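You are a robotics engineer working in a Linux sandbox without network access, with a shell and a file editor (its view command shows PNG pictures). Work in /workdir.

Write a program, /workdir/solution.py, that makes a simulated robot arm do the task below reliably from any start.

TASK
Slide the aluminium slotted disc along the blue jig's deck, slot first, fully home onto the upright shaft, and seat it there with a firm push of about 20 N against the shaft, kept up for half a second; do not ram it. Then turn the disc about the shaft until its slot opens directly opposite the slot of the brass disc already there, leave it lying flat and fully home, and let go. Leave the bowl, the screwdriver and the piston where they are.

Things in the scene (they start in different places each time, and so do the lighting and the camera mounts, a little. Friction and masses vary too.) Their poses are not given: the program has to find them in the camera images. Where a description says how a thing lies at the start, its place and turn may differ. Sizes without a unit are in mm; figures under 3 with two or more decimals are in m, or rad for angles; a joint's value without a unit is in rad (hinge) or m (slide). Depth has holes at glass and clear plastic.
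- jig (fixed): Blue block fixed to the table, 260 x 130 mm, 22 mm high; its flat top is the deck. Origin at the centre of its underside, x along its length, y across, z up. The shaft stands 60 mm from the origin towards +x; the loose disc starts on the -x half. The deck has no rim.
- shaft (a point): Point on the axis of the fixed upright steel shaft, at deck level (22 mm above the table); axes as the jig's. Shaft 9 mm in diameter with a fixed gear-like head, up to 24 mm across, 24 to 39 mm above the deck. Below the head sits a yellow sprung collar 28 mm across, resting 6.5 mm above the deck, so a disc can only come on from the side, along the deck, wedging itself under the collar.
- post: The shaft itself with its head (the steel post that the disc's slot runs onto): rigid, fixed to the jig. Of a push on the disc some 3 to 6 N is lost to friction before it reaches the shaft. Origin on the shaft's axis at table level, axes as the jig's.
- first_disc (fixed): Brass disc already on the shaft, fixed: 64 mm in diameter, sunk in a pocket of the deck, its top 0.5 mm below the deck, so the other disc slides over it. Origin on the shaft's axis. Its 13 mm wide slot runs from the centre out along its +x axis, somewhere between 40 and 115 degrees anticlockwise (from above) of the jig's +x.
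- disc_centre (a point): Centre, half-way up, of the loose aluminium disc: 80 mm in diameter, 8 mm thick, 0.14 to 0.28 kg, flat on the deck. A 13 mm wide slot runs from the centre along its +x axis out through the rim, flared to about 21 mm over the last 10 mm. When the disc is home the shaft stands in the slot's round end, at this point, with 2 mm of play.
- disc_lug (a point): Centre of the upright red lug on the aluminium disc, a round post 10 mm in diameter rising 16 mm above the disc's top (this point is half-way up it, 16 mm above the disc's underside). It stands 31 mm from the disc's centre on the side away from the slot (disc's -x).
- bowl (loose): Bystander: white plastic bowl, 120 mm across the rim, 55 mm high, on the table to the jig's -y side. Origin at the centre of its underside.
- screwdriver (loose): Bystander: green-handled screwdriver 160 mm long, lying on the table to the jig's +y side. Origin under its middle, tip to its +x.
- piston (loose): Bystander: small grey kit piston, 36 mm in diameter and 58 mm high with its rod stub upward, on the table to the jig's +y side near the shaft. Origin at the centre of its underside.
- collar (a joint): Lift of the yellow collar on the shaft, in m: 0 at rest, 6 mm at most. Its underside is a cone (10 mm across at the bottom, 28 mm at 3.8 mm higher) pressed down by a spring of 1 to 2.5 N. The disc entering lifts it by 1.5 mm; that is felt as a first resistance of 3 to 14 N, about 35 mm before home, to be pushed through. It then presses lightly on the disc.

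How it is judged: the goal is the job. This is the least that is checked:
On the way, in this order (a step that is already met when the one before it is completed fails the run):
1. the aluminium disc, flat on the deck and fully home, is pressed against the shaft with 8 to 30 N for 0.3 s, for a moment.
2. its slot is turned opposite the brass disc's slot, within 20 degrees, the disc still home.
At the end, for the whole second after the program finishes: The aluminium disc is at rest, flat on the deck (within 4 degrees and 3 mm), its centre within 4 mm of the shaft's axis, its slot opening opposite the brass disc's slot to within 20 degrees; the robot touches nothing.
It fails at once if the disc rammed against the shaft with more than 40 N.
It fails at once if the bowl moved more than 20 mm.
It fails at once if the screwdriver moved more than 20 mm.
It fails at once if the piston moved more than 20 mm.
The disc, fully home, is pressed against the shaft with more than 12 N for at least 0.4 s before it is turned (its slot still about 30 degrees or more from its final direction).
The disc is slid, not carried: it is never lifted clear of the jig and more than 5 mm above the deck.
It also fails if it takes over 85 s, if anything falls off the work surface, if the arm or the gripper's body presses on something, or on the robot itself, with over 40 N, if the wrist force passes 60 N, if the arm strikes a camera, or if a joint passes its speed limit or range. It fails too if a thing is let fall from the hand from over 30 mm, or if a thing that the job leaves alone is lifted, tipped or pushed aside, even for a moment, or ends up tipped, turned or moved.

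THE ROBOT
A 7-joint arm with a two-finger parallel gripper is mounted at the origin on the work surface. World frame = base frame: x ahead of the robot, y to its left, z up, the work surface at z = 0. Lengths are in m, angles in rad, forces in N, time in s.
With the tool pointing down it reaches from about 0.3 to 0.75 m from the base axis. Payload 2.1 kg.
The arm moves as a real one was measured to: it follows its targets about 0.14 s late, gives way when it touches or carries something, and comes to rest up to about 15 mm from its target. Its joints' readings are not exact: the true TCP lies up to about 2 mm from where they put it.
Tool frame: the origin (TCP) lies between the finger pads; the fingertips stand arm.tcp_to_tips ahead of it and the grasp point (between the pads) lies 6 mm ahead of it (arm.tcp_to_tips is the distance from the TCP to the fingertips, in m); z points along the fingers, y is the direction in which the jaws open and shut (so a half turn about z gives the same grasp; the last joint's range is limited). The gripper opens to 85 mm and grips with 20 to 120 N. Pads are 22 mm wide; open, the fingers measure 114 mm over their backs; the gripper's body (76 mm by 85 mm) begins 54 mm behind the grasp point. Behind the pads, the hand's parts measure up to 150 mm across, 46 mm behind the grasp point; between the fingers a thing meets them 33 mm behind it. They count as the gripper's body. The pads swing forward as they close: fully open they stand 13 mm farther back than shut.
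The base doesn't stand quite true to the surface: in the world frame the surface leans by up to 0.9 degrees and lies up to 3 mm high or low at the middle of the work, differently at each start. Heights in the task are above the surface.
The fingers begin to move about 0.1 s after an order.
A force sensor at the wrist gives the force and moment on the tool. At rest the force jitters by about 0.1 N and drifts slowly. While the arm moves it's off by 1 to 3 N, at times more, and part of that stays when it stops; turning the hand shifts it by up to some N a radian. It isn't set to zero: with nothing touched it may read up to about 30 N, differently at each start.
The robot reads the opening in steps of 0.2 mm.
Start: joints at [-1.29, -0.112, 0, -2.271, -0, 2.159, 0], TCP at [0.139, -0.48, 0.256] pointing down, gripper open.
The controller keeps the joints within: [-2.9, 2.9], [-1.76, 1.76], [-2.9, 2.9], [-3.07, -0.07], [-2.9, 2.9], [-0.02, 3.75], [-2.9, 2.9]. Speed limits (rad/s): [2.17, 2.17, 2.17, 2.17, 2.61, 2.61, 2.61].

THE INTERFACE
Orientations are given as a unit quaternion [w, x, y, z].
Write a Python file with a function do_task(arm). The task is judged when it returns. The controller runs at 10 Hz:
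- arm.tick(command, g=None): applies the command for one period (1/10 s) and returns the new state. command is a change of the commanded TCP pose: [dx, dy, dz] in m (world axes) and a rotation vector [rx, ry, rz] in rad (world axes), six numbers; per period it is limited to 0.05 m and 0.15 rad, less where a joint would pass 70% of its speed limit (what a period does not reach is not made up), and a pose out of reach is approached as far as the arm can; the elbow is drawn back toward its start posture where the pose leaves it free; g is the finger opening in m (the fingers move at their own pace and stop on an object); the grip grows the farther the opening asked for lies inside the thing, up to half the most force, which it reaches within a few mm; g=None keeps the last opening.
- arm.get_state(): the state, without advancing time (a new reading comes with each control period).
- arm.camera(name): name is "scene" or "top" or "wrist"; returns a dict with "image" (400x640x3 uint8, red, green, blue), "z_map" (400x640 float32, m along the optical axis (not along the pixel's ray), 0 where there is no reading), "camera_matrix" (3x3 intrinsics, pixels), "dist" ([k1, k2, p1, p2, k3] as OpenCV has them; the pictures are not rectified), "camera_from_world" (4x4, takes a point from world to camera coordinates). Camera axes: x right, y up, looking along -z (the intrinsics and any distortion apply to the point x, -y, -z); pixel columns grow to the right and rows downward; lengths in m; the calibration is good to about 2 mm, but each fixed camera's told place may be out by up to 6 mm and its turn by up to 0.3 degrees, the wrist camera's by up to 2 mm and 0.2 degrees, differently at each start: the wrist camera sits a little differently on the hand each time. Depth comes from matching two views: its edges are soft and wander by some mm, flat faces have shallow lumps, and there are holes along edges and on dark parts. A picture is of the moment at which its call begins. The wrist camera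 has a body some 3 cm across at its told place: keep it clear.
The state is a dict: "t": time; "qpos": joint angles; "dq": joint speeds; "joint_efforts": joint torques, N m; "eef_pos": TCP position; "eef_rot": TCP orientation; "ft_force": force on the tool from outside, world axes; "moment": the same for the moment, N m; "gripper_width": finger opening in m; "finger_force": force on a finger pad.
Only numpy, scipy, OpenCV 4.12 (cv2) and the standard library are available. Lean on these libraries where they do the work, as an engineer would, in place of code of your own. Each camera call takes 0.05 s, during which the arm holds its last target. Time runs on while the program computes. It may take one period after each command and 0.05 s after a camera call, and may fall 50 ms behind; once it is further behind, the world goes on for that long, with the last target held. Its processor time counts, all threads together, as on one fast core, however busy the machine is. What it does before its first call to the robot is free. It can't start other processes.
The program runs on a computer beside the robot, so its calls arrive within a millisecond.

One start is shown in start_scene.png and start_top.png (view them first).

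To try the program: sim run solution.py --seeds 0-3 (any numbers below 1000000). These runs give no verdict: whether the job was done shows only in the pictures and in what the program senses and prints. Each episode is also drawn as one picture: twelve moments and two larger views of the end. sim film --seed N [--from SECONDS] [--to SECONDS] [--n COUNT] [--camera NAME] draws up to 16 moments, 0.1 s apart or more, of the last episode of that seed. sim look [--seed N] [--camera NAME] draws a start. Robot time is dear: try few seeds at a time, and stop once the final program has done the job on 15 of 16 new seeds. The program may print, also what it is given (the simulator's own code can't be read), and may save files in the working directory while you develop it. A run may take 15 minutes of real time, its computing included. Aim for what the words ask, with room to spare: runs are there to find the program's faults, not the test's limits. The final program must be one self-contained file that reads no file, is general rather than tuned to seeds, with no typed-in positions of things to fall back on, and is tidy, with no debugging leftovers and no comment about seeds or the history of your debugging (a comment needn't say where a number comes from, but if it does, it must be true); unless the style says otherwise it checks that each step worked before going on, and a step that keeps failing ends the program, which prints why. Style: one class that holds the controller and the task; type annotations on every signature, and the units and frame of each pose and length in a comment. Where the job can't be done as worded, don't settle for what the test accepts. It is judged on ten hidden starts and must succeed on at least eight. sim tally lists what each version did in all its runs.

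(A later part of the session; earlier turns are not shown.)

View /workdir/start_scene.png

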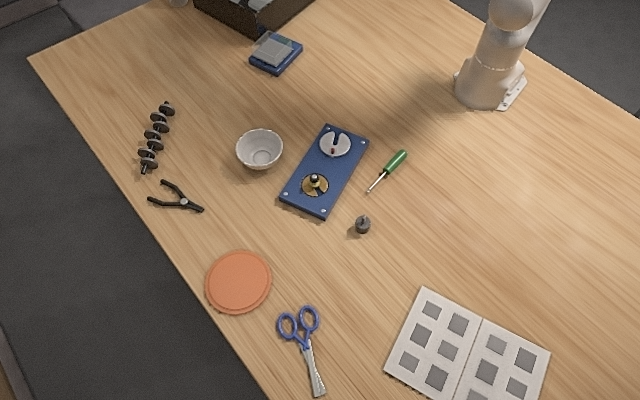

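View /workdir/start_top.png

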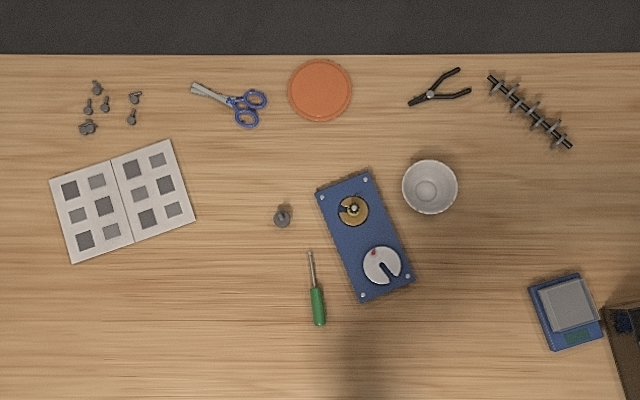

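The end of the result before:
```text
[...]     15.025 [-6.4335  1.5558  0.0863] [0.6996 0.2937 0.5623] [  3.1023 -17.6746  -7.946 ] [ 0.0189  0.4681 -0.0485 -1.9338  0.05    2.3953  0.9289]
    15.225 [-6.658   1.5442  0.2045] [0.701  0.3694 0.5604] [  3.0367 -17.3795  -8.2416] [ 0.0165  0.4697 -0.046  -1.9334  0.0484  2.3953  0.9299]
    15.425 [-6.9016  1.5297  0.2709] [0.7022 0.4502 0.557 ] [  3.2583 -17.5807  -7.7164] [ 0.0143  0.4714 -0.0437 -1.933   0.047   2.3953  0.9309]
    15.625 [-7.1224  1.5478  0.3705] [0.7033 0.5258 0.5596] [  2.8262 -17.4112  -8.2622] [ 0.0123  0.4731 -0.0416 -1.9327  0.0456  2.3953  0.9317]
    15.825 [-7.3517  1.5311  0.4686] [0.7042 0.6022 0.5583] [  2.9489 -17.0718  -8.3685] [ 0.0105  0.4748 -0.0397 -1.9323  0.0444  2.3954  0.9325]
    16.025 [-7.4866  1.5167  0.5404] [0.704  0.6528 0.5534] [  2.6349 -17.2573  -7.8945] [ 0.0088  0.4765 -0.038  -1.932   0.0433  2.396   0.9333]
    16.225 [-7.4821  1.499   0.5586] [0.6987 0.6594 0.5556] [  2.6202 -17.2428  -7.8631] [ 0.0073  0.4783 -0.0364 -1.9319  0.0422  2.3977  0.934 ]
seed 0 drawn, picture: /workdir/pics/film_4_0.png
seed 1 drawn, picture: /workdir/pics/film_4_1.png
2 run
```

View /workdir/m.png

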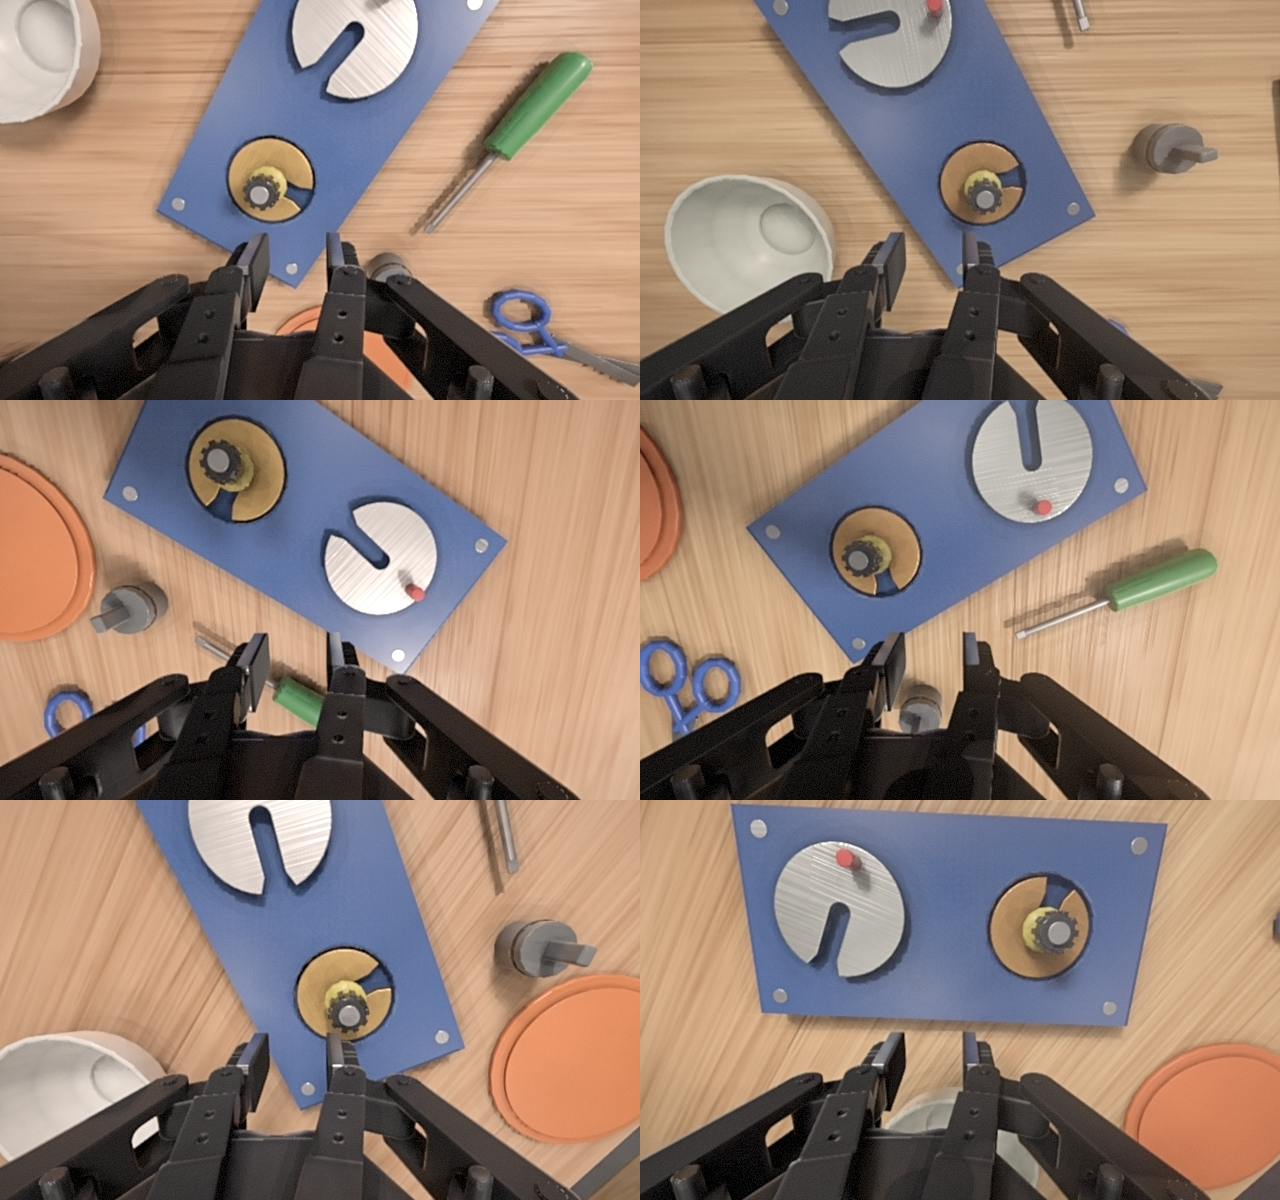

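```bash
cd /workdir; cat > solution.py <<'E'
"""Slide the slotted disc onto the shaft, seat it, and turn it opposite the brass disc.

The disc is handled by its lug and stays on the deck throughout.

Units are m, rad, N and s. Frames:
  world  the robot's base frame.
  deck   origin on the shaft's axis at deck level, x along the jig (from the loose disc
         towards the shaft), z along the deck's normal.
  tool   origin at the TCP, z along the fingers, y the way the jaws move.
A "hand pose" is [x, y, z, yaw] of the TCP in the deck frame with the fingers pointing at the
deck; yaw is the heading of the tool's x axis and is not wrapped, so it also fixes joint 7.
A "disc pose" is [x, y, yaw] in the deck frame: the disc's centre and the heading of its slot.
"""
from typing import Any, Callable, Optional

import cv2
import numpy as np
from scipy.optimize import least_squares
from scipy.spatial.transform import Rotation

Array = np.ndarray
View = dict[str, Array]

# The parts (m).
JIG_SIZE = np.array([0.260, 0.130])   # length and width
DECK_HEIGHT = 0.022                   # above the table
SHAFT_OFFSET = 0.060                  # from the jig's centre along deck x
BRASS_RADIUS = 0.032
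DISC_RADIUS = 0.040
DISC_TOP = 0.008                      # above the deck
LUG_RADIAL = 0.031                    # from the disc's centre, away from the slot
LUG_MIDDLE = 0.016                    # above the deck
LUG_DIAMETER = 0.010
HOME_PLAY = 0.002                     # a disc pressed home has its centre this far past the axis

# The hand (m; heights along deck z).
LOOK_HEIGHT = 0.120                   # TCP above the deck for pictures
CLEAR_HEIGHT = 0.052                  # fingertips above the deck: clears the shaft's head
TIP_HEIGHT = DISC_TOP + 0.004         # fingertips above the deck when holding the lug
GRIP_SETBACK = 0.002                  # TCP outboard of the lug, to keep the pads off the collar
JAWS_OPEN = 0.028
WRIST_RANGE = 2.72                    # rad, the part of joint 7's range that plans may use

# The controller.
PERIOD = 0.1                          # s
POSE_GAIN = 0.3                       # share of the pose error corrected per period
FORCE_GAIN = 0.00025                  # m of correction per period and N of force error
DECK_PRESS = 3.0                      # N, keeps a held disc down on the deck
SIDE_DEADBAND = 5.0                   # N, the hand yields to force along the deck above this
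ABORT_FORCE = 36.0                    # N

# The job.
SEAT_FORCE = 20.0                     # N, against the shaft
SEAT_TIME = 0.6                       # s
SLIDE_FORCE = 25.0                    # N, the most the hand pushes with on the way in
AIM_TOLERANCE = np.radians(20)        # a slot farther off is first turned in a grip of its own
HOME_TOLERANCE = 0.003                # m, disc's centre from the shaft's axis at the end
TURN_TOLERANCE = np.radians(7)
ATTEMPTS = 3
LAST_RETRY = 62.0                     # s, no retry is begun later than this


def wrap(angle: float) -> float:
    """The same angle within +-pi (rad)."""
    return (angle + np.pi) % (2 * np.pi) - np.pi


def heading(angle: float) -> Array:
    """Unit vector [x, y] at an angle (rad) from x."""
    return np.array([np.cos(angle), np.sin(angle)])


def rotated(vector: Array, angle: float) -> Array:
    """A vector [x, y] turned anticlockwise by an angle (rad)."""
    c, s = heading(angle)
    return np.array([[c, -s], [s, c]]) @ vector


def require(condition: bool, complaint: str) -> None:
    """Fail the current step unless the condition holds."""
    if not condition:
        raise RuntimeError(complaint)


def make_view(picture: dict[str, Any]) -> View:
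    """Colour masks and rays of a picture; "eye" (m) and "rays" (unit depth) are in the world frame."""
    depth = np.asarray(picture["z_map"])
    pixels = np.indices(depth.shape, np.float32)[::-1].reshape(2, -1).T
    flat = cv2.undistortPoints(pixels[:, None].copy(), np.asarray(picture["camera_matrix"]),
                               np.asarray(picture["dist"])).reshape(*depth.shape, 2)
    world_from_camera = np.linalg.inv(picture["camera_from_world"])
    rays = np.dstack([flat[..., 0], -flat[..., 1], -np.ones_like(depth)])
    r, g, b = cv2.split(cv2.GaussianBlur(picture["image"].astype(np.float32), (3, 3), 0.7))
    total = r + g + b + 1.0
    warmth = (r - b) / total
    red = (r - g) / total > 0.2
    return {"eye": world_from_camera[:3, 3], "rays": rays @ world_from_camera[:3, :3].T,
            "depth": depth, "red": red, "blue": warmth < -0.08, "brass": (warmth > 0.12) & ~red,
            "grey": (warmth > -0.06) & (warmth < 0.12) & (total > 150)}


def outlines(mask: Array) -> list[tuple[Array, Array]]:
    """Pixel (rows, columns) of the outer edge of each sizeable blob, largest first."""
    contours, _ = cv2.findContours(mask.astype(np.uint8), cv2.RETR_EXTERNAL, cv2.CHAIN_APPROX_NONE)
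    contours = sorted((c for c in contours if len(c) > 60), key=cv2.contourArea, reverse=True)
    return [(c[:, 0, 1], c[:, 0, 0]) for c in contours]


def fit_circle(xy: Array, mask: Array, radius: float, name: str) -> Array:
    """Centre [x, y] of the mask's largest blob, a slotted circle; xy is each pixel's place (m, deck)."""
    blobs = outlines(mask)
    require(bool(blobs), f"the {name} is not in view")
    edge = xy[blobs[0]]
    start, _ = cv2.minEnclosingCircle((edge * 1000).astype(np.float32))
    fit = least_squares(lambda c: np.linalg.norm(edge - c[:2], axis=1) - c[2],
                        [*np.array(start) / 1000, radius], loss="arctan", f_scale=0.0012,
                        x_scale=0.001)
    require(abs(fit.x[2] - radius) < 0.003 and np.mean(np.abs(fit.fun) < 0.0015) > 0.4,
            f"what was taken for the {name} is not a circle of its size")
    return fit.x[:2]


class DiscFitter:
    """The pose and force controller, and the steps of the task."""

    def __init__(self, arm: Any) -> None:
        self.arm = arm
        self.state = arm.get_state()
        self.deck_origin = np.zeros(3)            # m, world
        self.deck_axes = Rotation.identity()      # world from deck
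        self.goal = np.zeros(4)                   # hand pose being tracked
        self.recent = [self.tcp()] * 3            # last goals as (m, rotation), world; newest last
        self.force_zero = np.array(self.state["ft_force"])   # N, world
        self.held: Optional[Array] = None         # [x, y, yaw] of the hand in the held disc's frame
        self.camera_offset = np.zeros(2)          # m, tool x and y of the wrist camera as told
        self.camera_shift = np.zeros(3)           # m, tool frame: correction to its told place
        self.final_yaw = 0.0                      # rad, deck: where the slot must open at the end

    # ---- Frames and readings ----

    def tcp(self) -> tuple[Array, Rotation]:
        """Measured TCP position (m) and orientation, world frame."""
        return (np.array(self.state["eef_pos"]),
                Rotation.from_quat(np.roll(self.state["eef_rot"], -1)))

    def to_world(self, hand: Array) -> tuple[Array, Rotation]:
        """World position (m) and orientation of a hand pose."""
        return (self.deck_origin + self.deck_axes.apply(hand[:3]),
                self.deck_axes * Rotation.from_euler("xz", [np.pi, hand[3]]))

    def wrist_angle(self, hand: Array) -> float:
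        """Joint 7 (rad) expected at a hand pose: the TCP's azimuth less the tool's world heading."""
        x, y, _ = self.to_world(hand)[0]
        return np.arctan2(y, x) - self.deck_axes.as_euler("xyz")[2] - hand[3]

    def to_hand(self, position: Array, rotation: Rotation) -> Array:
        """Hand pose of a world position (m) and orientation near the present ones."""
        x_axis = (self.deck_axes.inv() * rotation).apply([1, 0, 0])
        hand = np.append(self.deck_axes.inv().apply(position - self.deck_origin),
                         np.arctan2(x_axis[1], x_axis[0]))
        turns = round((self.wrist_angle(hand) - self.state["qpos"][6]) / (2 * np.pi))
        return hand + [0, 0, 0, 2 * np.pi * turns]

    def hand(self) -> Array:
        """Measured hand pose."""
        return self.to_hand(*self.tcp())

    def force(self) -> Array:
        """Force on the tool since it was last zeroed (N, deck frame)."""
        return self.deck_axes.inv().apply(self.state["ft_force"] - self.force_zero)

    def set_deck(self, origin: Array, axes: Rotation) -> None:
        """Adopt a new deck frame (origin in m and axes, world) without moving the hand."""
        self.deck_origin, self.deck_axes = origin, axes
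        self.goal = self.to_hand(*self.recent[-1])

    def held_disc(self, hand: Array) -> Array:
        """Disc pose that goes with a hand pose while the lug is held."""
        yaw = hand[3] - self.held[2]
        return np.append(hand[:2] - rotated(self.held[:2], yaw), yaw)

    def hand_for(self, disc: Array) -> Array:
        """Hand pose that puts the held disc at a disc pose."""
        return np.array([*(disc[:2] + rotated(self.held[:2], disc[2])), self.goal[2],
                         disc[2] + self.held[2]])

    # ---- Controller ----

    def step(self, goal: Array, jaws: Optional[float] = None, push: Optional[float] = None,
             push_limit: Optional[float] = None) -> None:
        """Track a hand pose for one period, with the jaws' opening (m) if given.

        The goal's motion is fed forward and the error is integrated, which takes out the arm's
        sag and friction. A held disc is kept lightly on the deck and may give way sideways.
        Along deck x, push (N) replaces position control and push_limit (N) caps it.
        """
        position, rotation = self.tcp()
        (p_old, r_old), (p_mid, r_mid), (p_last, r_last) = self.recent
        p_new, r_new = self.to_world(goal)
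        # The arm runs late, so it is compared with where it was told to be 1.5 periods ago.
        p_error = (p_old + p_mid) / 2 - position
        r_error = ((r_old * rotation.inv()).as_rotvec() + (r_mid * rotation.inv()).as_rotvec()) / 2
        shift = self.deck_axes.inv().apply(p_new - p_last + POSE_GAIN * p_error)
        turn = (r_new * r_last.inv()).as_rotvec() + POSE_GAIN * r_error
        force = self.force()
        if self.held is not None:
            excess = force - np.clip(force, -SIDE_DEADBAND, SIDE_DEADBAND)
            excess[2] = force[2] - DECK_PRESS
            if push is not None:
                shift[0] = FORCE_GAIN * (push + force[0])
            elif push_limit is not None:
                shift[0] = min(shift[0], FORCE_GAIN * (push_limit + force[0]))
            else:
                shift[0] += FORCE_GAIN * excess[0]
            shift[1:] += FORCE_GAIN * excess[1:]
        self.state = self.arm.tick([*self.deck_axes.apply(shift), *turn], jaws)
        self.goal = np.array(goal)
        self.recent = self.recent[1:] + [(p_new, r_new)]

    def wait(self, seconds: float, jaws: Optional[float] = None) -> None:
        """Hold the goal for a time (s), with the jaws' opening (m) if given."""
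        for _ in range(round(seconds / PERIOD)):
            self.step(self.goal, jaws)

    def anchor(self) -> None:
        """Make the measured place along the deck the goal, so that no old error is chased."""
        self.goal[:2] = self.hand()[:2]
        self.recent = [self.to_world(self.goal)] * 3

    def follow(self, path: Callable[[float], Array], seconds: float,
               max_force: float = ABORT_FORCE) -> None:
        """Run smoothly along hand poses path(0..1) in a time (s); fail above a force (N)."""
        for u in np.linspace(0, 1, int(np.ceil(seconds / PERIOD)) + 1)[1:]:
            self.step(path(u * u * (3 - 2 * u)))
            require(np.linalg.norm(self.force()) < max_force, "the hand met an unexpected force")

    def move(self, hand: Array, speed: float = 0.15, max_force: float = ABORT_FORCE) -> None:
        """Go straight to a hand pose at a mean speed (m/s); fail above a force (N)."""
        start, change = self.goal, hand - self.goal
        seconds = max(np.linalg.norm(change[:3]) / speed, abs(change[3]) / 0.9, 0.5)
        self.follow(lambda u: start + u * change, seconds, max_force)

    def settle(self, tolerance: float, seconds: float) -> None:
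        """Hold the goal until the TCP is within a tolerance (m) of it, for at most a time (s)."""
        for _ in range(round(seconds / PERIOD)):
            self.step(self.goal)
            if np.linalg.norm((self.hand() - self.goal)[:3]) < tolerance:
                return

    # ---- Vision ----

    def on_plane(self, view: View, height: float) -> Array:
        """Where each pixel's ray meets the plane a height (m) above the deck: [x, y] in m, deck."""
        eye = self.deck_axes.inv().apply(view["eye"] - self.deck_origin)
        rays = view["rays"] @ self.deck_axes.as_matrix()
        return eye[:2] + rays[..., :2] * (height - eye[2]) / rays[..., 2:]

    @staticmethod
    def over_jig(xy: Array, margin: float) -> Array:
        """Which places (m, deck) lie inside the jig's outline by at least a margin (m)."""
        return np.all(np.abs(xy + [SHAFT_OFFSET, 0]) < JIG_SIZE / 2 - margin, axis=-1)

    def look(self, target: Array, yaw: float) -> View:
        """Take a wrist picture from straight above a target (m, deck) at a hand yaw (rad)."""
        place = target - rotated(self.camera_offset * [1, -1], yaw)
        self.move(np.array([*place, LOOK_HEIGHT, yaw]), speed=0.2)
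        self.wait(0.3)
        for _ in range(3):   # without feedback the arm stands still for the picture
            self.state = self.arm.tick([0.0] * 6)
        view = make_view(self.arm.camera("wrist"))
        view["tool_axes"] = self.tcp()[1].as_matrix()
        view["eye"] = view["eye"] + view["tool_axes"] @ self.camera_shift
        return view

    def find_jig(self) -> None:
        """Set a rough deck frame from the top camera."""
        view = make_view(self.arm.camera("top"))
        self.set_deck(np.array([0, 0, DECK_HEIGHT]), Rotation.identity())
        xy = self.on_plane(view, 0.0)
        boxes = [cv2.minAreaRect(xy[edge].astype(np.float32)) for edge in outlines(view["blue"])]
        misfits = [np.abs(np.sort(box[1])[::-1] - JIG_SIZE).max() for box in boxes]
        require(min(misfits, default=1.0) < 0.03, "no blue block of the jig's size is in view")
        centre, size, degrees = boxes[int(np.argmin(misfits))]
        yaw = np.radians(degrees + (90 if size[0] < size[1] else 0))
        along, across = (xy - centre) @ heading(yaw), (xy - centre) @ heading(yaw + np.pi / 2)
        brass = view["brass"] & (np.hypot(np.abs(along) - SHAFT_OFFSET, across) < BRASS_RADIUS)
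        require(brass.sum() > 50, "the brass disc is not visible on the jig")
        if np.median(along[brass]) < 0:
            yaw += np.pi
        self.set_deck(np.append(centre + SHAFT_OFFSET * heading(yaw), DECK_HEIGHT),
                      Rotation.from_euler("z", yaw))

    def level_deck(self, views: list[View]) -> None:
        """Fit the deck frame's height and tilt to the depth of the deck's blue pixels."""
        planes = []
        for view in views:
            blue = cv2.erode(view["blue"].astype(np.uint8), np.ones((9, 9), np.uint8)) > 0
            blue &= view["depth"] > 0
            points = view["eye"] + view["rays"][blue] * view["depth"][blue, None]
            points = self.deck_axes.inv().apply(points[::10] - self.deck_origin)
            points = points[self.over_jig(points[:, :2], 0.008) & (np.abs(points[:, 2]) < 0.015)]
            require(len(points) > 200, "too little of the deck is in view")
            terms = np.column_stack([points[:, :2], np.ones(len(points))])
            planes.append(least_squares(lambda p: terms @ p - points[:, 2], np.zeros(3),
                                        loss="soft_l1", f_scale=0.001).x)
        slope_x, slope_y, height = np.mean(planes, axis=0)
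        self.set_deck(self.deck_origin + self.deck_axes.apply([0, 0, height]),
                      self.deck_axes * Rotation.from_rotvec([slope_y, -slope_x, 0]))

    def find_brass(self, view: View) -> tuple[Array, Array]:
        """The brass disc's centre (m) and the unit direction of its slot, both [x, y] in the deck frame."""
        xy = self.on_plane(view, 0.0)
        centre = fit_circle(xy, view["brass"] & self.over_jig(xy, 0.015), BRASS_RADIUS, "brass disc")
        radial = np.linalg.norm(xy - centre, axis=-1)
        slot = ~view["brass"] & (radial > 0.021) & (radial < 0.029)
        require(slot.sum() > 20, "the brass disc's slot is not visible")
        directions = (xy[slot] - centre) / radial[slot, None]
        middle = np.median(directions, axis=0)
        in_slot = directions @ middle > 0.85
        require(in_slot.mean() > 0.6, "the brass disc's slot is not distinct")
        return centre, directions[in_slot].mean(axis=0)

    def find_disc(self, view: View) -> Array:
        """Disc pose of the aluminium disc, from its rim and its lug."""
        xy = self.on_plane(view, DISC_TOP)
        centre = fit_circle(xy, view["grey"] & self.over_jig(xy, 0.0), DISC_RADIUS, "aluminium disc")
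        xy = self.on_plane(view, LUG_MIDDLE)
        lug = view["red"] & (np.linalg.norm(xy - centre, axis=-1) < DISC_RADIUS + 0.005)
        require(lug.sum() > 30, "the red lug is not visible")
        x, y = centre - np.median(xy[lug], axis=0)
        require(abs(np.hypot(x, y) - LUG_RADIAL) < 0.005, "the lug is not where the disc has it")
        return np.append(centre, np.arctan2(y, x))

    def survey(self) -> Array:
        """Find the deck frame, the brass slot and the wrist camera's error; return the disc pose.

        The shaft is pictured twice, half a turn apart. An error in the camera's place turns with
        the hand, so the shaft is midway between the two results and their difference is the error.
        """
        self.find_jig()
        position, rotation = self.tcp()
        eye = np.linalg.inv(self.arm.camera("wrist")["camera_from_world"])[:3, 3]
        self.camera_offset = rotation.inv().apply(eye - position)[:2]
        self.camera_shift = np.zeros(3)
        self.wait(PERIOD, JAWS_OPEN)
        views = [self.look(np.zeros(2), yaw) for yaw in (-np.pi / 2, np.pi / 2)]
        self.level_deck(views)
        centres, slots = zip(*(self.find_brass(view) for view in views))
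        error = self.deck_axes.apply([*(centres[0] - centres[1]) / 2, 0])
        require(np.linalg.norm(error) < 0.007 and slots[0] @ slots[1] > 0.9,
                "the two pictures of the brass disc disagree")
        self.camera_shift = views[1]["tool_axes"].T @ error
        views[1]["eye"] = views[1]["eye"] + error
        self.set_deck(self.deck_origin + self.deck_axes.apply([*np.mean(centres, axis=0), 0]),
                      self.deck_axes)
        x, y = np.sum(slots, axis=0)
        self.final_yaw = wrap(np.arctan2(y, x) + np.pi)
        return self.find_disc(views[1])

    def inspect(self, near: Array) -> Array:
        """Measure the disc pose from straight above a place (m, deck) near its centre."""
        return self.find_disc(self.look(near, self.goal[3]))

    # ---- Handling the disc ----

    def plan_grip(self, disc: Array, turns: list[float]) -> Array:
        """Hand pose on the lug from which joint 7 can turn the disc by each of the turns (rad).

        The jaws close across the disc's radius, skewed no more than the joint's range demands.
        """
        place = disc[:2] - (LUG_RADIAL + GRIP_SETBACK) * heading(disc[2])
        height = TIP_HEIGHT + self.arm.tcp_to_tips
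        for skew in np.radians(sorted(range(-30, 31, 5), key=abs)):
            yaws = sorted(disc[2] + skew + np.pi * np.arange(-3, 4),
                          key=lambda yaw: abs(yaw - self.goal[3]))
            for yaw in yaws:
                hand = np.array([*place, height, yaw])
                if np.abs(self.wrist_angle(hand) - np.array([0.0, *turns])).max() < WRIST_RANGE:
                    return hand
        raise RuntimeError("no grip leaves the wrist enough travel")

    def grip(self, disc: Array, turns: list[float]) -> None:
        """Take hold of the lug of the disc at a disc pose, ready for the turns (rad)."""
        hand = self.plan_grip(disc, turns)
        self.move(np.array([*hand[:2], CLEAR_HEIGHT + self.arm.tcp_to_tips, hand[3]]))
        self.settle(0.002, 1.0)
        self.force_zero = np.array(self.state["ft_force"])
        self.move(hand, speed=0.035, max_force=12.0)
        self.settle(0.0008, 1.5)
        readings = []
        for _ in range(3):
            self.step(self.goal)
            readings.append(self.state["ft_force"])
        self.force_zero = np.mean(readings, axis=0)
        self.wait(0.6, jaws=0.0)
        self.require_lug()
        hand = self.hand()
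        self.held = np.append(rotated(hand[:2] - disc[:2], -disc[2]), hand[3] - disc[2])
        self.anchor()

    def require_lug(self) -> None:
        """Fail unless the jaws are shut on something as thick as the lug."""
        require(abs(self.state["gripper_width"] - LUG_DIAMETER) < 0.004,
                "the lug is not between the pads")

    def let_go(self) -> None:
        """Open the jaws where the hand is and rise clear of the shaft."""
        self.anchor()
        self.held = None
        self.wait(0.6, JAWS_OPEN)
        height = max(self.goal[2], CLEAR_HEIGHT + self.arm.tcp_to_tips)
        self.move(np.array([*self.goal[:2], height, self.goal[3]]), speed=0.06)

    def slide(self, disc: Array) -> None:
        """Slide and turn the held disc to a disc pose."""
        start = self.held_disc(self.goal)
        change = disc - start
        seconds = max(np.linalg.norm(change[:2]) / 0.03, abs(change[2]) / 0.6, 0.6)
        self.follow(lambda u: self.hand_for(start + u * change), seconds)
        self.settle(0.001, 0.6)
        self.require_lug()

    @staticmethod
    def lined_up(disc: Array) -> Array:
        """Disc pose near the given one, on the jig's centre line with the slot facing the shaft."""
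        return np.array([np.clip(disc[0], -0.130, -0.085), 0.0, 0.0])

    def push_home(self) -> float:
        """Slide the lined-up disc under the collar until it is home; return its drag (N)."""
        drags = []
        x = self.held_disc(self.goal)[0]   # m, deck: where the disc's centre is told to be
        for _ in range(round(12.0 / PERIOD)):
            reached = self.held_disc(self.hand())[0]
            push = -self.force()[0]
            if -0.020 < reached < -0.004:
                drags.append(push)
            if reached > -0.004 and push > np.median(drags or [0.0]) + 4.0:
                return float(np.median(drags or [0.0]))
            if reached > HOME_PLAY + 0.008:
                break
            speed = np.interp(x, [-0.060, -0.045, -0.015, -0.005], [0.030, 0.018, 0.018, 0.008])
            x = min(x + speed * PERIOD, reached + 0.010)
            self.step(self.hand_for(np.array([x, 0.0, 0.0])), push_limit=SLIDE_FORCE)
        raise RuntimeError("the disc did not come home against the shaft")

    def seat(self, drag: float) -> None:
        """Press the disc against the shaft, allowing for its drag (N), then ease off."""
        push = SEAT_FORCE + np.clip(drag, 3.0, 6.0)
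        firm = 0   # periods in a row at full force
        for _ in range(round(5.0 / PERIOD)):
            self.step(self.goal, push=push)
            firm = firm + 1 if abs(push + self.force()[0]) < 3.0 else 0
            if firm * PERIOD > SEAT_TIME:
                break
        for _ in range(round(3.0 / PERIOD)):
            self.step(self.goal, push=2.0)
            if -self.force()[0] < 5.0:
                break
        self.anchor()
        require(firm * PERIOD > SEAT_TIME, "the seating force could not be held")
        overshoot = self.held_disc(self.hand())[0] - HOME_PLAY
        require(abs(overshoot) < 0.005, "the disc was not at the shaft when pressed")
        self.held[0] += overshoot   # touching the shaft shows where the disc lies in the hand

    # ---- The task ----

    def mount(self, disc: Array) -> None:
        """Aim the disc at a disc pose at the shaft, slide it home and seat it; keep holding it."""
        if abs(disc[2]) > AIM_TOLERANCE:
            self.grip(disc, [-disc[2]])
            disc = self.lined_up(disc)
            self.slide(disc)
            self.let_go()
        disc = self.inspect(disc[:2])
        require(abs(disc[2]) < 2 * AIM_TOLERANCE, "the slot did not come round to the shaft")
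        self.grip(disc, [-disc[2], self.final_yaw - disc[2]])
        start = self.lined_up(disc)
        self.slide(start)
        try:
            self.seat(self.push_home())
        except RuntimeError:
            self.anchor()
            self.slide(start)
            raise

    def turn_and_release(self) -> Array:
        """Turn the held disc about the shaft to its final heading, let go, and measure its pose."""
        start = self.held_disc(self.goal)
        change = wrap(self.final_yaw - start[2])

        def path(u: float) -> Array:
            """Hand pose a share u through the turn, the slot's end kept close to the shaft."""
            yaw = start[2] + u * change
            centre = HOME_PLAY / 2 * heading(yaw)
            blend = min(1.0, 4 * u)
            return self.hand_for(np.append(blend * centre + (1 - blend) * start[:2], yaw))

        self.follow(path, max(abs(change) / 0.5, 1.5))
        self.settle(0.0008, 1.0)
        self.let_go()
        return self.inspect(np.zeros(2))

    def finish(self) -> None:
        """Turn the seated disc, first gripping it anew if it was let go; check the result."""
        if self.held is None:
            disc = self.inspect(np.zeros(2))
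            self.grip(disc, [wrap(self.final_yaw - disc[2])])
        disc = self.turn_and_release()
        off_axis, off_angle = np.linalg.norm(disc[:2]), abs(wrap(disc[2] - self.final_yaw))
        result = (f"the disc is {off_axis * 1000:.1f} mm from the shaft's axis, its slot "
                  f"{np.degrees(off_angle):.1f} degrees from opposite the brass slot")
        require(off_axis < HOME_TOLERANCE and off_angle < TURN_TOLERANCE, result)
        print(f"Done: {result}.")

    def attempt(self, name: str, action: Callable[[], None]) -> None:
        """Run a step, letting go and trying again if it fails; give up if it keeps failing."""
        for _ in range(ATTEMPTS):
            try:
                return action()
            except RuntimeError as error:
                print(f"{name} failed at {self.state['t']:.1f} s: {error}.")
                self.let_go()
                if self.state["t"] > LAST_RETRY:
                    break
        raise RuntimeError(f"{name} kept failing")

    def run(self) -> None:
        """Do the whole job."""
        self.attempt("Mounting", lambda: self.mount(self.survey()))
        self.attempt("Turning", self.finish)


def do_task(arm: Any) -> None:
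    """Entry point."""
    try:
        DiscFitter(arm).run()
    except RuntimeError as error:
        print(f"Stopped: {error}.")
E
cat > dev/off.py <<'E'
import sys;sys.path.insert(0,'.')
import pickle,glob,time,numpy as np,cv2
from solution import *
np.set_printoptions(precision=2,suppress=True)
ims=[]
for f in sorted(glob.glob('dev/p1_*.pkl')):
    d=pickle.load(open(f,'rb'))
    class A:
        def get_state(s):return d['w'][0][0]
        def camera(s,n):return d['top']
    c=DiscFitter(A());t=time.time();c.find_jig();print(c.deck_origin*1e3,c.deck_axes.as_euler('xyz',True),time.time()-t)
    o,a=c.deck_origin,c.deck_axes
    vs=[make_view(w) for s,w in d['w']]
    for v in vs:
        c.set_deck(o,a);c.level_deck([v]);print(' plane',c.deck_origin*1e3,c.deck_axes.as_euler('xyz',True))
    row=[]
    for v in vs:
        row.append(np.dstack([v['blue']*255+v['grey']*150,v['brass']*150+v['grey']*150,v['red']*255+v['grey']*150+v['brass']*200]).astype('u1'))
        try:
            t=time.time();b=c.find_brass(v);print(b[0]*1e3,np.degrees(np.arctan2(*b[1][::-1])),time.time()-t);print('   disc',c.find_disc(v)*[1e3,1e3,57.3])
        except RuntimeError as e:print(e)
    ims.append(np.vstack(row))
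cv2.imwrite('m.png',np.hstack(ims))
E
python3 dev/off.py
```

View /workdir/m.png

```text
[664.42 -35.41  22.  ] [  0.     0.   -33.54] 1.330622911453247
 plane [664.42 -35.41  26.66] [  0.53   0.12 -33.54]
 plane [664.42 -35.41  26.41] [  0.51   0.21 -33.53]
 plane [664.42 -35.41  25.94] [  0.44   0.22 -33.53]
[-4.31  2.64] 93.26957016111268 0.027405261993408203
the red lug is not visible
[-2.73  2.22] 96.17117863445405 0.026353120803833008
   disc [-119.52   -2.09   -7.47]
[-4.88  3.  ] 93.78379156468273 0.027152538299560547
the red lug is not visible
[628.25  73.18  22.  ] [ 0.    0.   30.86] 0.5841965675354004
 plane [628.25  73.18  22.45] [ 0.34  0.42 30.86]
 plane [628.25  73.18  22.15] [ 0.34  0.57 30.86]
 plane [628.25  73.18  21.89] [ 0.27  0.45 30.86]
[-0.57 -5.41] 69.97056481389512 0.03279590606689453
   disc [-126.58   -2.19 -105.92]
[ 2.28 -6.65] 71.49751330864713 0.029410362243652344
   disc [-124.45   -2.63 -105.49]
[-1.55 -3.48] 69.47114556103546 0.03364920616149902
   disc [-127.46    0.26 -103.88]
```

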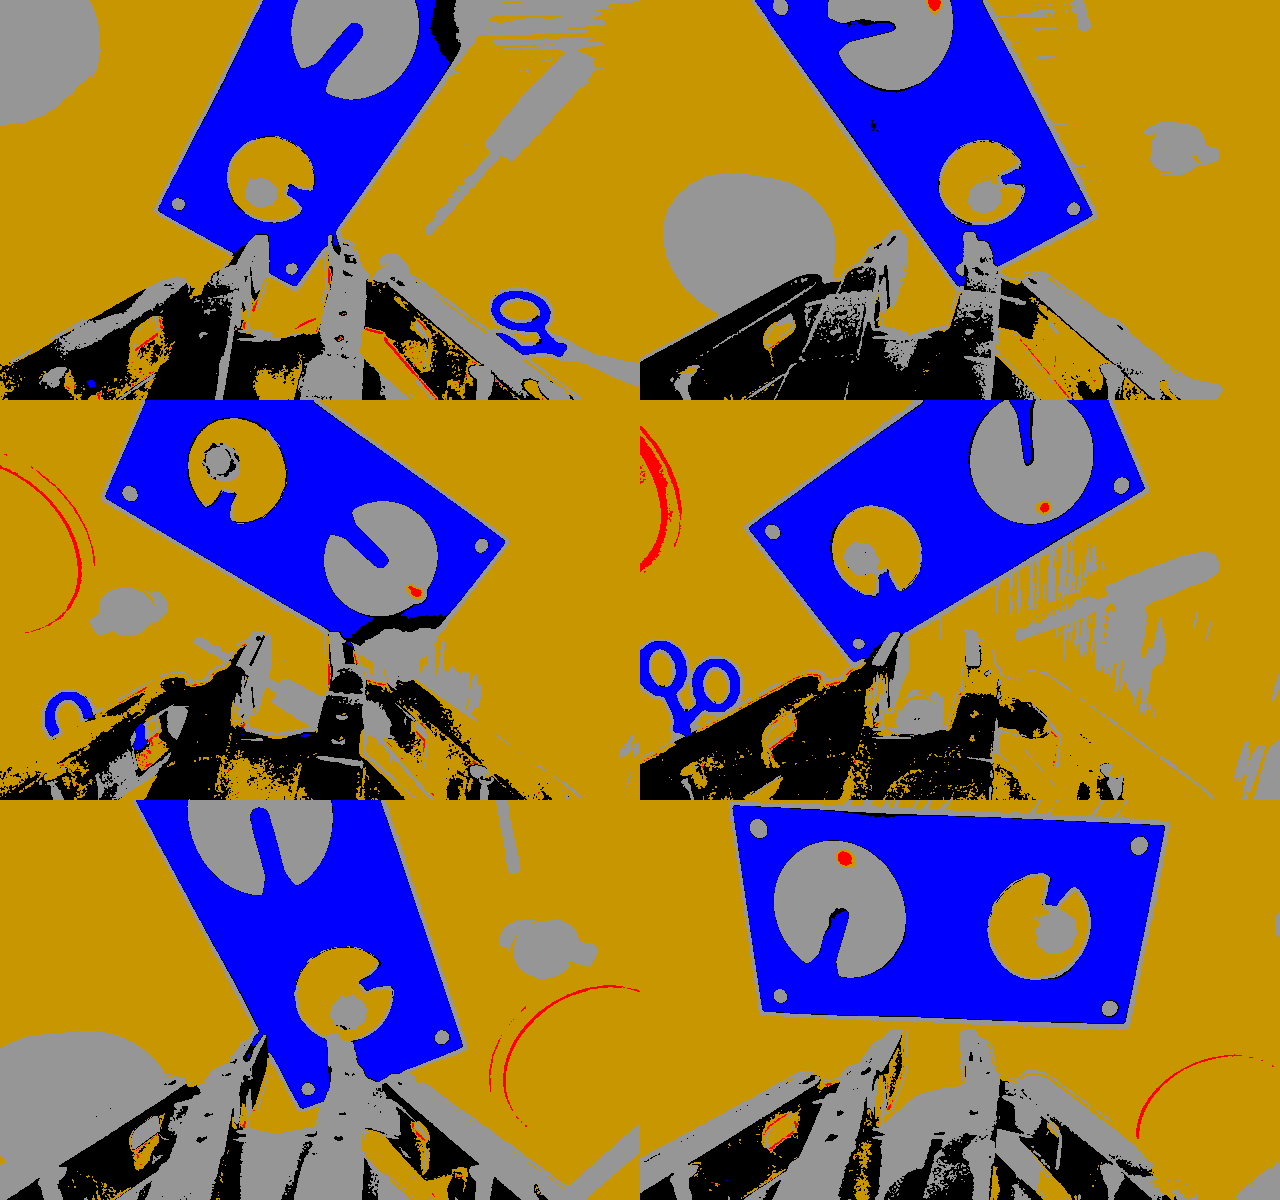

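```bash
cd /workdir; cat > dev/ed.py <<'E'
s=open('solution.py').read()
def between(a,b,new):
    global s
    i=s.index(a);j=s.index(b,i);s=s[:i]+new+s[j:]
def rep(a,b):
    global s
    assert s.count(a)==1,a
    s=s.replace(a,b)
between('def make_view','class DiscFitter','''def make_view(picture: dict[str, Any]) -> View:
    """A camera's picture with its place "eye" (m) and its "axes" (OpenCV's), world frame."""
    world_from_camera = np.linalg.inv(picture["camera_from_world"])
    return {"image": picture["image"].astype(np.float32), "depth": np.asarray(picture["z_map"]),
            "matrix": np.asarray(picture["camera_matrix"]), "dist": np.asarray(picture["dist"]),
            "eye": world_from_camera[:3, 3], "axes": world_from_camera[:3, :3] * [1, -1, -1]}


def rays(view: View, pixels: Array) -> Array:
    """Rays of unit depth (world frame) through pixels [column, row]."""
    flat = cv2.undistortPoints(pixels.reshape(-1, 1, 2).astype(np.float32), view["matrix"],
                               view["dist"])
    return cv2.convertPointsToHomogeneous(flat)[:, 0] @ view["axes"].T


def warmth(colours: Array) -> Array:
    """Red less blue, as a share of brightness: negative on the deck, positive on brass and wood."""
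    return (colours[..., 0] - colours[..., 2]) / (colours.sum(axis=-1) + 1.0)


def grid(centre: Array, half_size: Array, pitch: float) -> Array:
    """Rows of places [x, y] covering a rectangle (m, all in one frame)."""
    return centre + np.dstack(np.meshgrid(*(np.arange(-h, h, pitch) for h in half_size)))


def polar_grid(centre: Array, radii: Array) -> Array:
    """Places [x, y] at the radii about a centre (m, all in one frame), one row for each degree."""
    return centre + heading(np.radians(np.arange(360))).T[:, None] * radii[:, None]


''')
between('    def on_plane','    def look','''    def colours_at(self, view: View, places: Array, height: float) -> Array:
        """Colours seen at rows of places [x, y] lying at a height (m, deck frame)."""
        points = np.insert(places.reshape(-1, 2), 2, height, axis=1)
        points = (self.deck_origin + self.deck_axes.apply(points) - view["eye"]) @ view["axes"]
        pixels, _ = cv2.projectPoints(points, np.zeros(3), np.zeros(3), view["matrix"], view["dist"])
        return cv2.remap(view["image"], pixels.reshape(places.shape).astype(np.float32), None,
                         cv2.INTER_LINEAR, borderMode=cv2.BORDER_REPLICATE)

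''')
between('    def find_jig','    def survey','''    def find_jig(self) -> None:
        """Set a rough deck frame from the top camera."""
        view = make_view(self.arm.camera("top"))
        self.set_deck(np.array([0, 0, DECK_HEIGHT]), Rotation.identity())
        tint = warmth(cv2.GaussianBlur(view["image"], (3, 3), 0))
        boxes = []
        for limit in (-0.08, -0.02, 0.04):   # glare washes the blue out
            outlines, _ = cv2.findContours((tint < limit).astype(np.uint8), cv2.RETR_LIST,
                                           cv2.CHAIN_APPROX_SIMPLE)
            for outline in (o for o in outlines if cv2.contourArea(o) > 1000):
                ray = rays(view, outline)
                edge = view["eye"] + ray * (DECK_HEIGHT - view["eye"][2]) / ray[:, 2:]
                boxes.append(cv2.minAreaRect(edge[:, :2].astype(np.float32)))
        misfits = [np.abs(np.sort(box[1])[::-1] - JIG_SIZE).max() for box in boxes]
        require(min(misfits, default=1.0) < 0.025, "no blue block of the jig's size is in view")
        centre, size, degrees = boxes[int(np.argmin(misfits))]
        yaw = np.radians(degrees + (90 if size[0] < size[1] else 0))
        # The shaft is at the end where the brass shows.
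        ends = [np.array(centre) + side * SHAFT_OFFSET * heading(yaw) for side in (1, -1)]
        radii = np.linspace(0.5, 0.9, 5) * BRASS_RADIUS
        tints = [np.percentile(warmth(self.colours_at(view, polar_grid(end, radii), 0.0)), 70)
                 for end in ends]
        require(abs(tints[0] - tints[1]) > 0.04, "the brass disc does not show on the jig")
        end = int(np.argmax(tints))
        self.set_deck(np.append(ends[end], DECK_HEIGHT),
                      Rotation.from_euler("z", wrap(yaw + end * np.pi)))

    def level_deck(self, views: list[View]) -> None:
        """Fit the deck frame's height and tilt to the depth of the deck's blue pixels."""
        planes = []
        for view in views:
            blue = cv2.erode((warmth(view["image"]) < -0.05).astype(np.uint8), np.ones((9, 9)))
            rows, columns = (index[::10] for index in np.nonzero(blue * view["depth"]))
            require(len(rows) > 200, "the deck is not in view")
            points = rays(view, np.column_stack([columns, rows])) * view["depth"][rows, columns, None]
            points = self.deck_axes.inv().apply(view["eye"] + points - self.deck_origin)
            inside = np.abs(points + [SHAFT_OFFSET, 0, 0]) < [*(JIG_SIZE / 2 - 0.008), 0.015]
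            points = points[inside.all(axis=1)]
            require(len(points) > 200, "too little of the deck is in view")
            terms = np.column_stack([points[:, :2], np.ones(len(points))])
            planes.append(least_squares(lambda p: terms @ p - points[:, 2], np.zeros(3),
                                        loss="soft_l1", f_scale=0.001).x)
        slope_x, slope_y, height = np.mean(planes, axis=0)
        self.set_deck(self.deck_origin + self.deck_axes.apply([0, 0, height]),
                      self.deck_axes * Rotation.from_rotvec([slope_y, -slope_x, 0]))

    def find_circle(self, view: View, radius: float, height: float, name: str) -> Array:
        """Centre [x, y] of a metal disc on the jig with a radius and top height (all m, deck).

        Both metals are brighter in red than the deck. A ring filter finds that step at the right
        radius, and a circle fitted to the steepest point along each spoke refines it.
        """
        pitch, band = 0.001, 0.003   # m: the grid's spacing and the width of each half of the ring
        places = grid(np.array([-SHAFT_OFFSET, 0]), JIG_SIZE / 2, pitch)
        red = np.log(self.colours_at(view, places, height)[..., 0] + 30)
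        outside = np.linalg.norm(grid(np.zeros(2), np.full(2, radius + 2 * band), pitch), axis=-1) - radius
        inner, outer = (outside > -band) & (outside <= 0), (outside > 0) & (outside < band)
        score = cv2.filter2D(red, -1, inner / inner.sum() - outer / outer.sum(),
                             borderType=cv2.BORDER_REPLICATE)
        centre = places.reshape(-1, 2)[score.argmax()]
        spokes = polar_grid(centre, radius + np.linspace(-band, band, 31))
        red = cv2.GaussianBlur(self.colours_at(view, spokes, height)[..., 0], (7, 1), 0)
        edge = spokes[np.arange(len(spokes)), np.gradient(red, axis=1).argmin(axis=1)]
        fit = least_squares(lambda c: np.linalg.norm(edge - c[:2], axis=1) - c[2], [*centre, radius],
                            loss="cauchy", f_scale=0.0005, x_scale=0.001)
        require(abs(fit.x[2] - radius) < 0.002 and np.mean(np.abs(fit.fun) < 0.001) > 0.55,
                f"no rim of the {name}'s size is in view")
        return fit.x[:2]

    def find_brass(self, view: View) -> tuple[Array, Array]:
        """The brass disc's centre (m) and its slot's direction, both [x, y] in the deck frame."""
        centre = self.find_circle(view, BRASS_RADIUS, 0.0, "brass disc")
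        ring = polar_grid(centre, np.linspace(0.021, 0.028, 8))
        tint = warmth(self.colours_at(view, ring, 0.0)).mean(axis=1)
        slot = tint < (np.median(tint) + tint.min()) / 2
        direction = heading(np.radians(np.flatnonzero(slot))).mean(axis=1)
        require(slot.sum() > 12 and np.linalg.norm(direction) > 0.9,
                "the brass disc's slot is not distinct")
        return centre, direction

    def find_disc(self, view: View) -> Array:
        """Disc pose of the aluminium disc, from its rim and its lug."""
        centre = self.find_circle(view, DISC_RADIUS, DISC_TOP, "aluminium disc")
        places = grid(centre, np.full(2, DISC_RADIUS + 0.004), 0.0005)
        r, g, b = cv2.split(cv2.GaussianBlur(self.colours_at(view, places, LUG_MIDDLE), (5, 5), 0))
        redness = (r - g - np.abs(g - b)) / (r + g + b + 30)
        redness[np.abs(np.linalg.norm(places - centre, axis=-1) - LUG_RADIAL) > 0.012] = 0
        require(redness.max() > 0.06, "the red lug is not visible")
        x, y = centre - np.median(places[redness > redness.max() / 2], axis=0)
        require(abs(np.hypot(x, y) - LUG_RADIAL) < 0.005, "the lug is not where the disc has it")
        return np.append(centre, np.arctan2(y, x))

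''')
rep('def survey(self) -> Array:','def survey(self) -> None:')
rep('''"""Find the deck frame, the brass slot and the wrist camera's error; return the disc pose.''','''"""Refine the deck frame and find the brass slot, the disc and the wrist camera's error.''')
rep('''        self.find_jig()
        position''','''        position''')
rep('''        return self.find_disc(views[1])
''','''        self.disc_place = self.find_circle(views[1], DISC_RADIUS, DISC_TOP, "aluminium disc")
''')
between('    def inspect','    # ---- Handling','''    def inspect(self) -> Array:
        """Measure the disc pose from straight above where the disc was last known to be."""
        disc = self.find_disc(self.look(self.disc_place, self.goal[3]))
        self.disc_place = disc[:2]
        return disc

''')
rep('''        self.final_yaw = 0.0 ''','''        self.disc_place = np.zeros(2)             # m, deck: the disc's centre as last known
        self.final_yaw = 0.0 ''')
rep('''        self.anchor()
        self.held = None
''','''        self.anchor()
        if self.held is not None:
            self.disc_place = self.held_disc(self.goal)[:2]
        self.held = None
''')
between('    def mount','        require(abs(disc[2]) < 2','''    def mount(self) -> None:
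        """Aim the disc's slot at the shaft, slide it home and seat it; keep holding it."""
        disc = self.inspect()
        if abs(disc[2]) > AIM_TOLERANCE:
            self.grip(disc, [-disc[2]])
            self.slide(self.lined_up(disc))
            self.let_go()
            disc = self.inspect()
''')
s=s.replace('self.inspect(np.zeros(2))','self.inspect()')
rep('''        self.attempt("Mounting", lambda: self.mount(self.survey()))
''','''        self.attempt("Finding the jig", self.find_jig)
        self.attempt("Surveying", self.survey)
        self.attempt("Mounting", self.mount)
''')
rep('''    """Entry point."""
''','''    """Entry point."""
    cv2.setNumThreads(1)
''')
open('solution.py','w').write(s)
E
python3 dev/ed.py
cat > dev/off.py <<'E'
import sys;sys.path.insert(0,'.')
import pickle,glob,time,numpy as np,cv2
from solution import *
np.set_printoptions(precision=2,suppress=True)
for f in sorted(glob.glob('dev/p1_*.pkl')):
    d=pickle.load(open(f,'rb'))
    class A:
        def get_state(s):return d['w'][0][0]
        def camera(s,n):return d['top']
    c=DiscFitter(A());t=time.time();c.find_jig();print(c.deck_origin*1e3,c.deck_axes.as_euler('xyz',True),time.time()-t)
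    vs=[make_view(w) for s,w in d['w']]
    c.level_deck(vs);print(' plane',c.deck_origin*1e3,c.deck_axes.as_euler('xyz',True))
    for v in vs:
        try:
            t=time.time();b=c.find_brass(v);print(b[0]*1e3,np.degrees(np.arctan2(*b[1][::-1])),time.time()-t);print('   disc',c.find_disc(v)*[1e3,1e3,57.3])
        except RuntimeError as e:print(e)
E
python3 dev/off.py
cat > dev/trace.py <<'E'
import sys,time,pickle,numpy as np
src=open('/workdir/solution.py').read();S={};exec(src,S)
np.set_printoptions(precision=2,suppress=True,linewidth=200)
def do_task(arm):
    C=S['DiscFitter'];log=[];views=[];ev=[]
    class T(C):
        def step(s,goal,jaws=None,push=None,push_limit=None):
            C.step(s,goal,jaws,push,push_limit)
            r=(s.deck_axes.inv().apply((s.tcp()[1]*s.to_world(s.goal)[1].inv()).as_rotvec()))
            log.append([s.state['t'],*s.goal,*s.hand(),*s.force(),*r,s.state['gripper_width'],s.state['qpos'][6],push or 0,s.held is not None,*s.state['moment']])
        def look(s,*a):
            v=C.look(s,*a);views.append(({**v,'image':v['image'].astype('u1')},s.deck_origin,s.deck_axes.as_quat()));return v
    def spy(n):
        f=getattr(C,n)
        def g(s,*a):
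            r=f(s,*a);t=s.state['t'];ev.append((t,n))
            if n=='inspect':x=r*[1e3,1e3,57.3]
            elif n=='survey':x=(s.deck_origin*1e3,s.deck_axes.as_euler('xyz',True),s.camera_shift*1e3,round(s.final_yaw*57.3,1))
            elif n in('grip','seat'):x=(s.held*[1e3,1e3,57.3],round(s.state['gripper_width']*1e3,1),round(s.state['qpos'][6],2))
            else:x=r
            print(f'{t:.1f} {n}',x);return r
        setattr(T,n,g)
    for n in('inspect','survey','grip','push_home','seat'):spy(n)
    S['DiscFitter']=T
    try:S['do_task'](arm)
    finally:
        S['DiscFitter']=C
        L=np.array(log);p=L[L[:,17]>10]
        if len(p):print('seat F',-p[:,9])
        h=L[L[:,18]>0]
        if len(h):print('held Fz',h[:,11].min().round(1),h[:,11].max().round(1),'|Fy|',abs(h[:,10]).max().round(1),'dz',((h[:,7]-h[:,3]).min()*1e3).round(1),((h[:,7]-h[:,3]).max()*1e3).round(1),'tilt',np.degrees(np.hypot(h[:,12],h[:,13]).max()).round(1),'q7',abs(L[:,16]).max().round(2))
        f=f'/workdir/dev/t_{int(time.time()*1000)}.pkl';print(f);pickle.dump((L,ev,views),open(f,'wb'))
E
sim run dev/trace.py --seeds 1
```

```text
[664.33 -35.51  22.  ] [  0.     0.   -33.56] 0.2036302089691162
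 plane [664.33 -35.51  26.33] [  0.51   0.19 -33.56]
[-3.5   2.61] 96.00000000000001 0.25154852867126465
the red lug is not visible
[-2.55  2.25] 95.5 0.06631731986999512
   disc [-119.16   -2.21   -8.13]
[-4.07  2.84] 95.5 0.026098251342773438
the red lug is not visible
[628.18  73.04  22.  ] [ 0.   0.  30.9] 0.012146234512329102
 plane [628.18  73.04  22.17] [ 0.32  0.48 30.91]
[-0.17 -5.94] 72.0 0.04502439498901367
   disc [-127.18   -1.54  -91.67]
[ 2.38 -6.73] 72.0 0.03442692756652832
   disc [-124.5    -2.27 -106.97]
[-0.89 -3.93] 71.5 0.033733367919921875
   disc [-127.56    0.59 -105.83]
seed 1: ran (48.26 s, 0.11 s of it while the program computed)
  peaks (forces smoothed over 0.04 s; joint_speed as a share of its limit): {'wrist_N': 27.12, 'joint_speed': 0.5}
  printed:
    8.6 survey (array([632.34,  69.37,  22.29]), array([ 0.28,  0.5 , 30.91]), array([ 1.06, -1.68, -0.04]), np.float64(-110.0))
    9.9 inspect [-127.61    4.79 -110.46]
    16.1 grip (array([-33.62,   0.95,  -0.24]), 6.4, np.float64(1.43))
    22.6 inspect [-125.4    -1.07    0.9 ]
    28.0 grip (array([-33.12,   0.08,   0.08]), 6.4, np.float64(-0.58))
    36.4 push_home 2.3966981752312035
    39.4 seat (array([-32.98,   0.08,   0.08]), 6.4, np.float64(-0.44))
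    46.8 inspect [   1.16   -1.07 -109.6 ]
    Done: the disc is 1.6 mm from the shaft's axis, its slot 0.4 degrees from opposite the brass slot.
    seat F [ 8.1  10.03 11.53 13.02 14.34 15.   15.21 15.65 16.23 16.63 17.93 19.13 20.48 21.48 23.35 24.64 24.7  23.9 ]
    held Fz -3.2 11.8 |Fy| 3.1 dz -0.3 1.4 tilt 1.9 q7 1.95
    /workdir/dev/t_1799215926865.pkl
seed 1 drawn, picture: /workdir/pics/film_5_1.png
1 run
```

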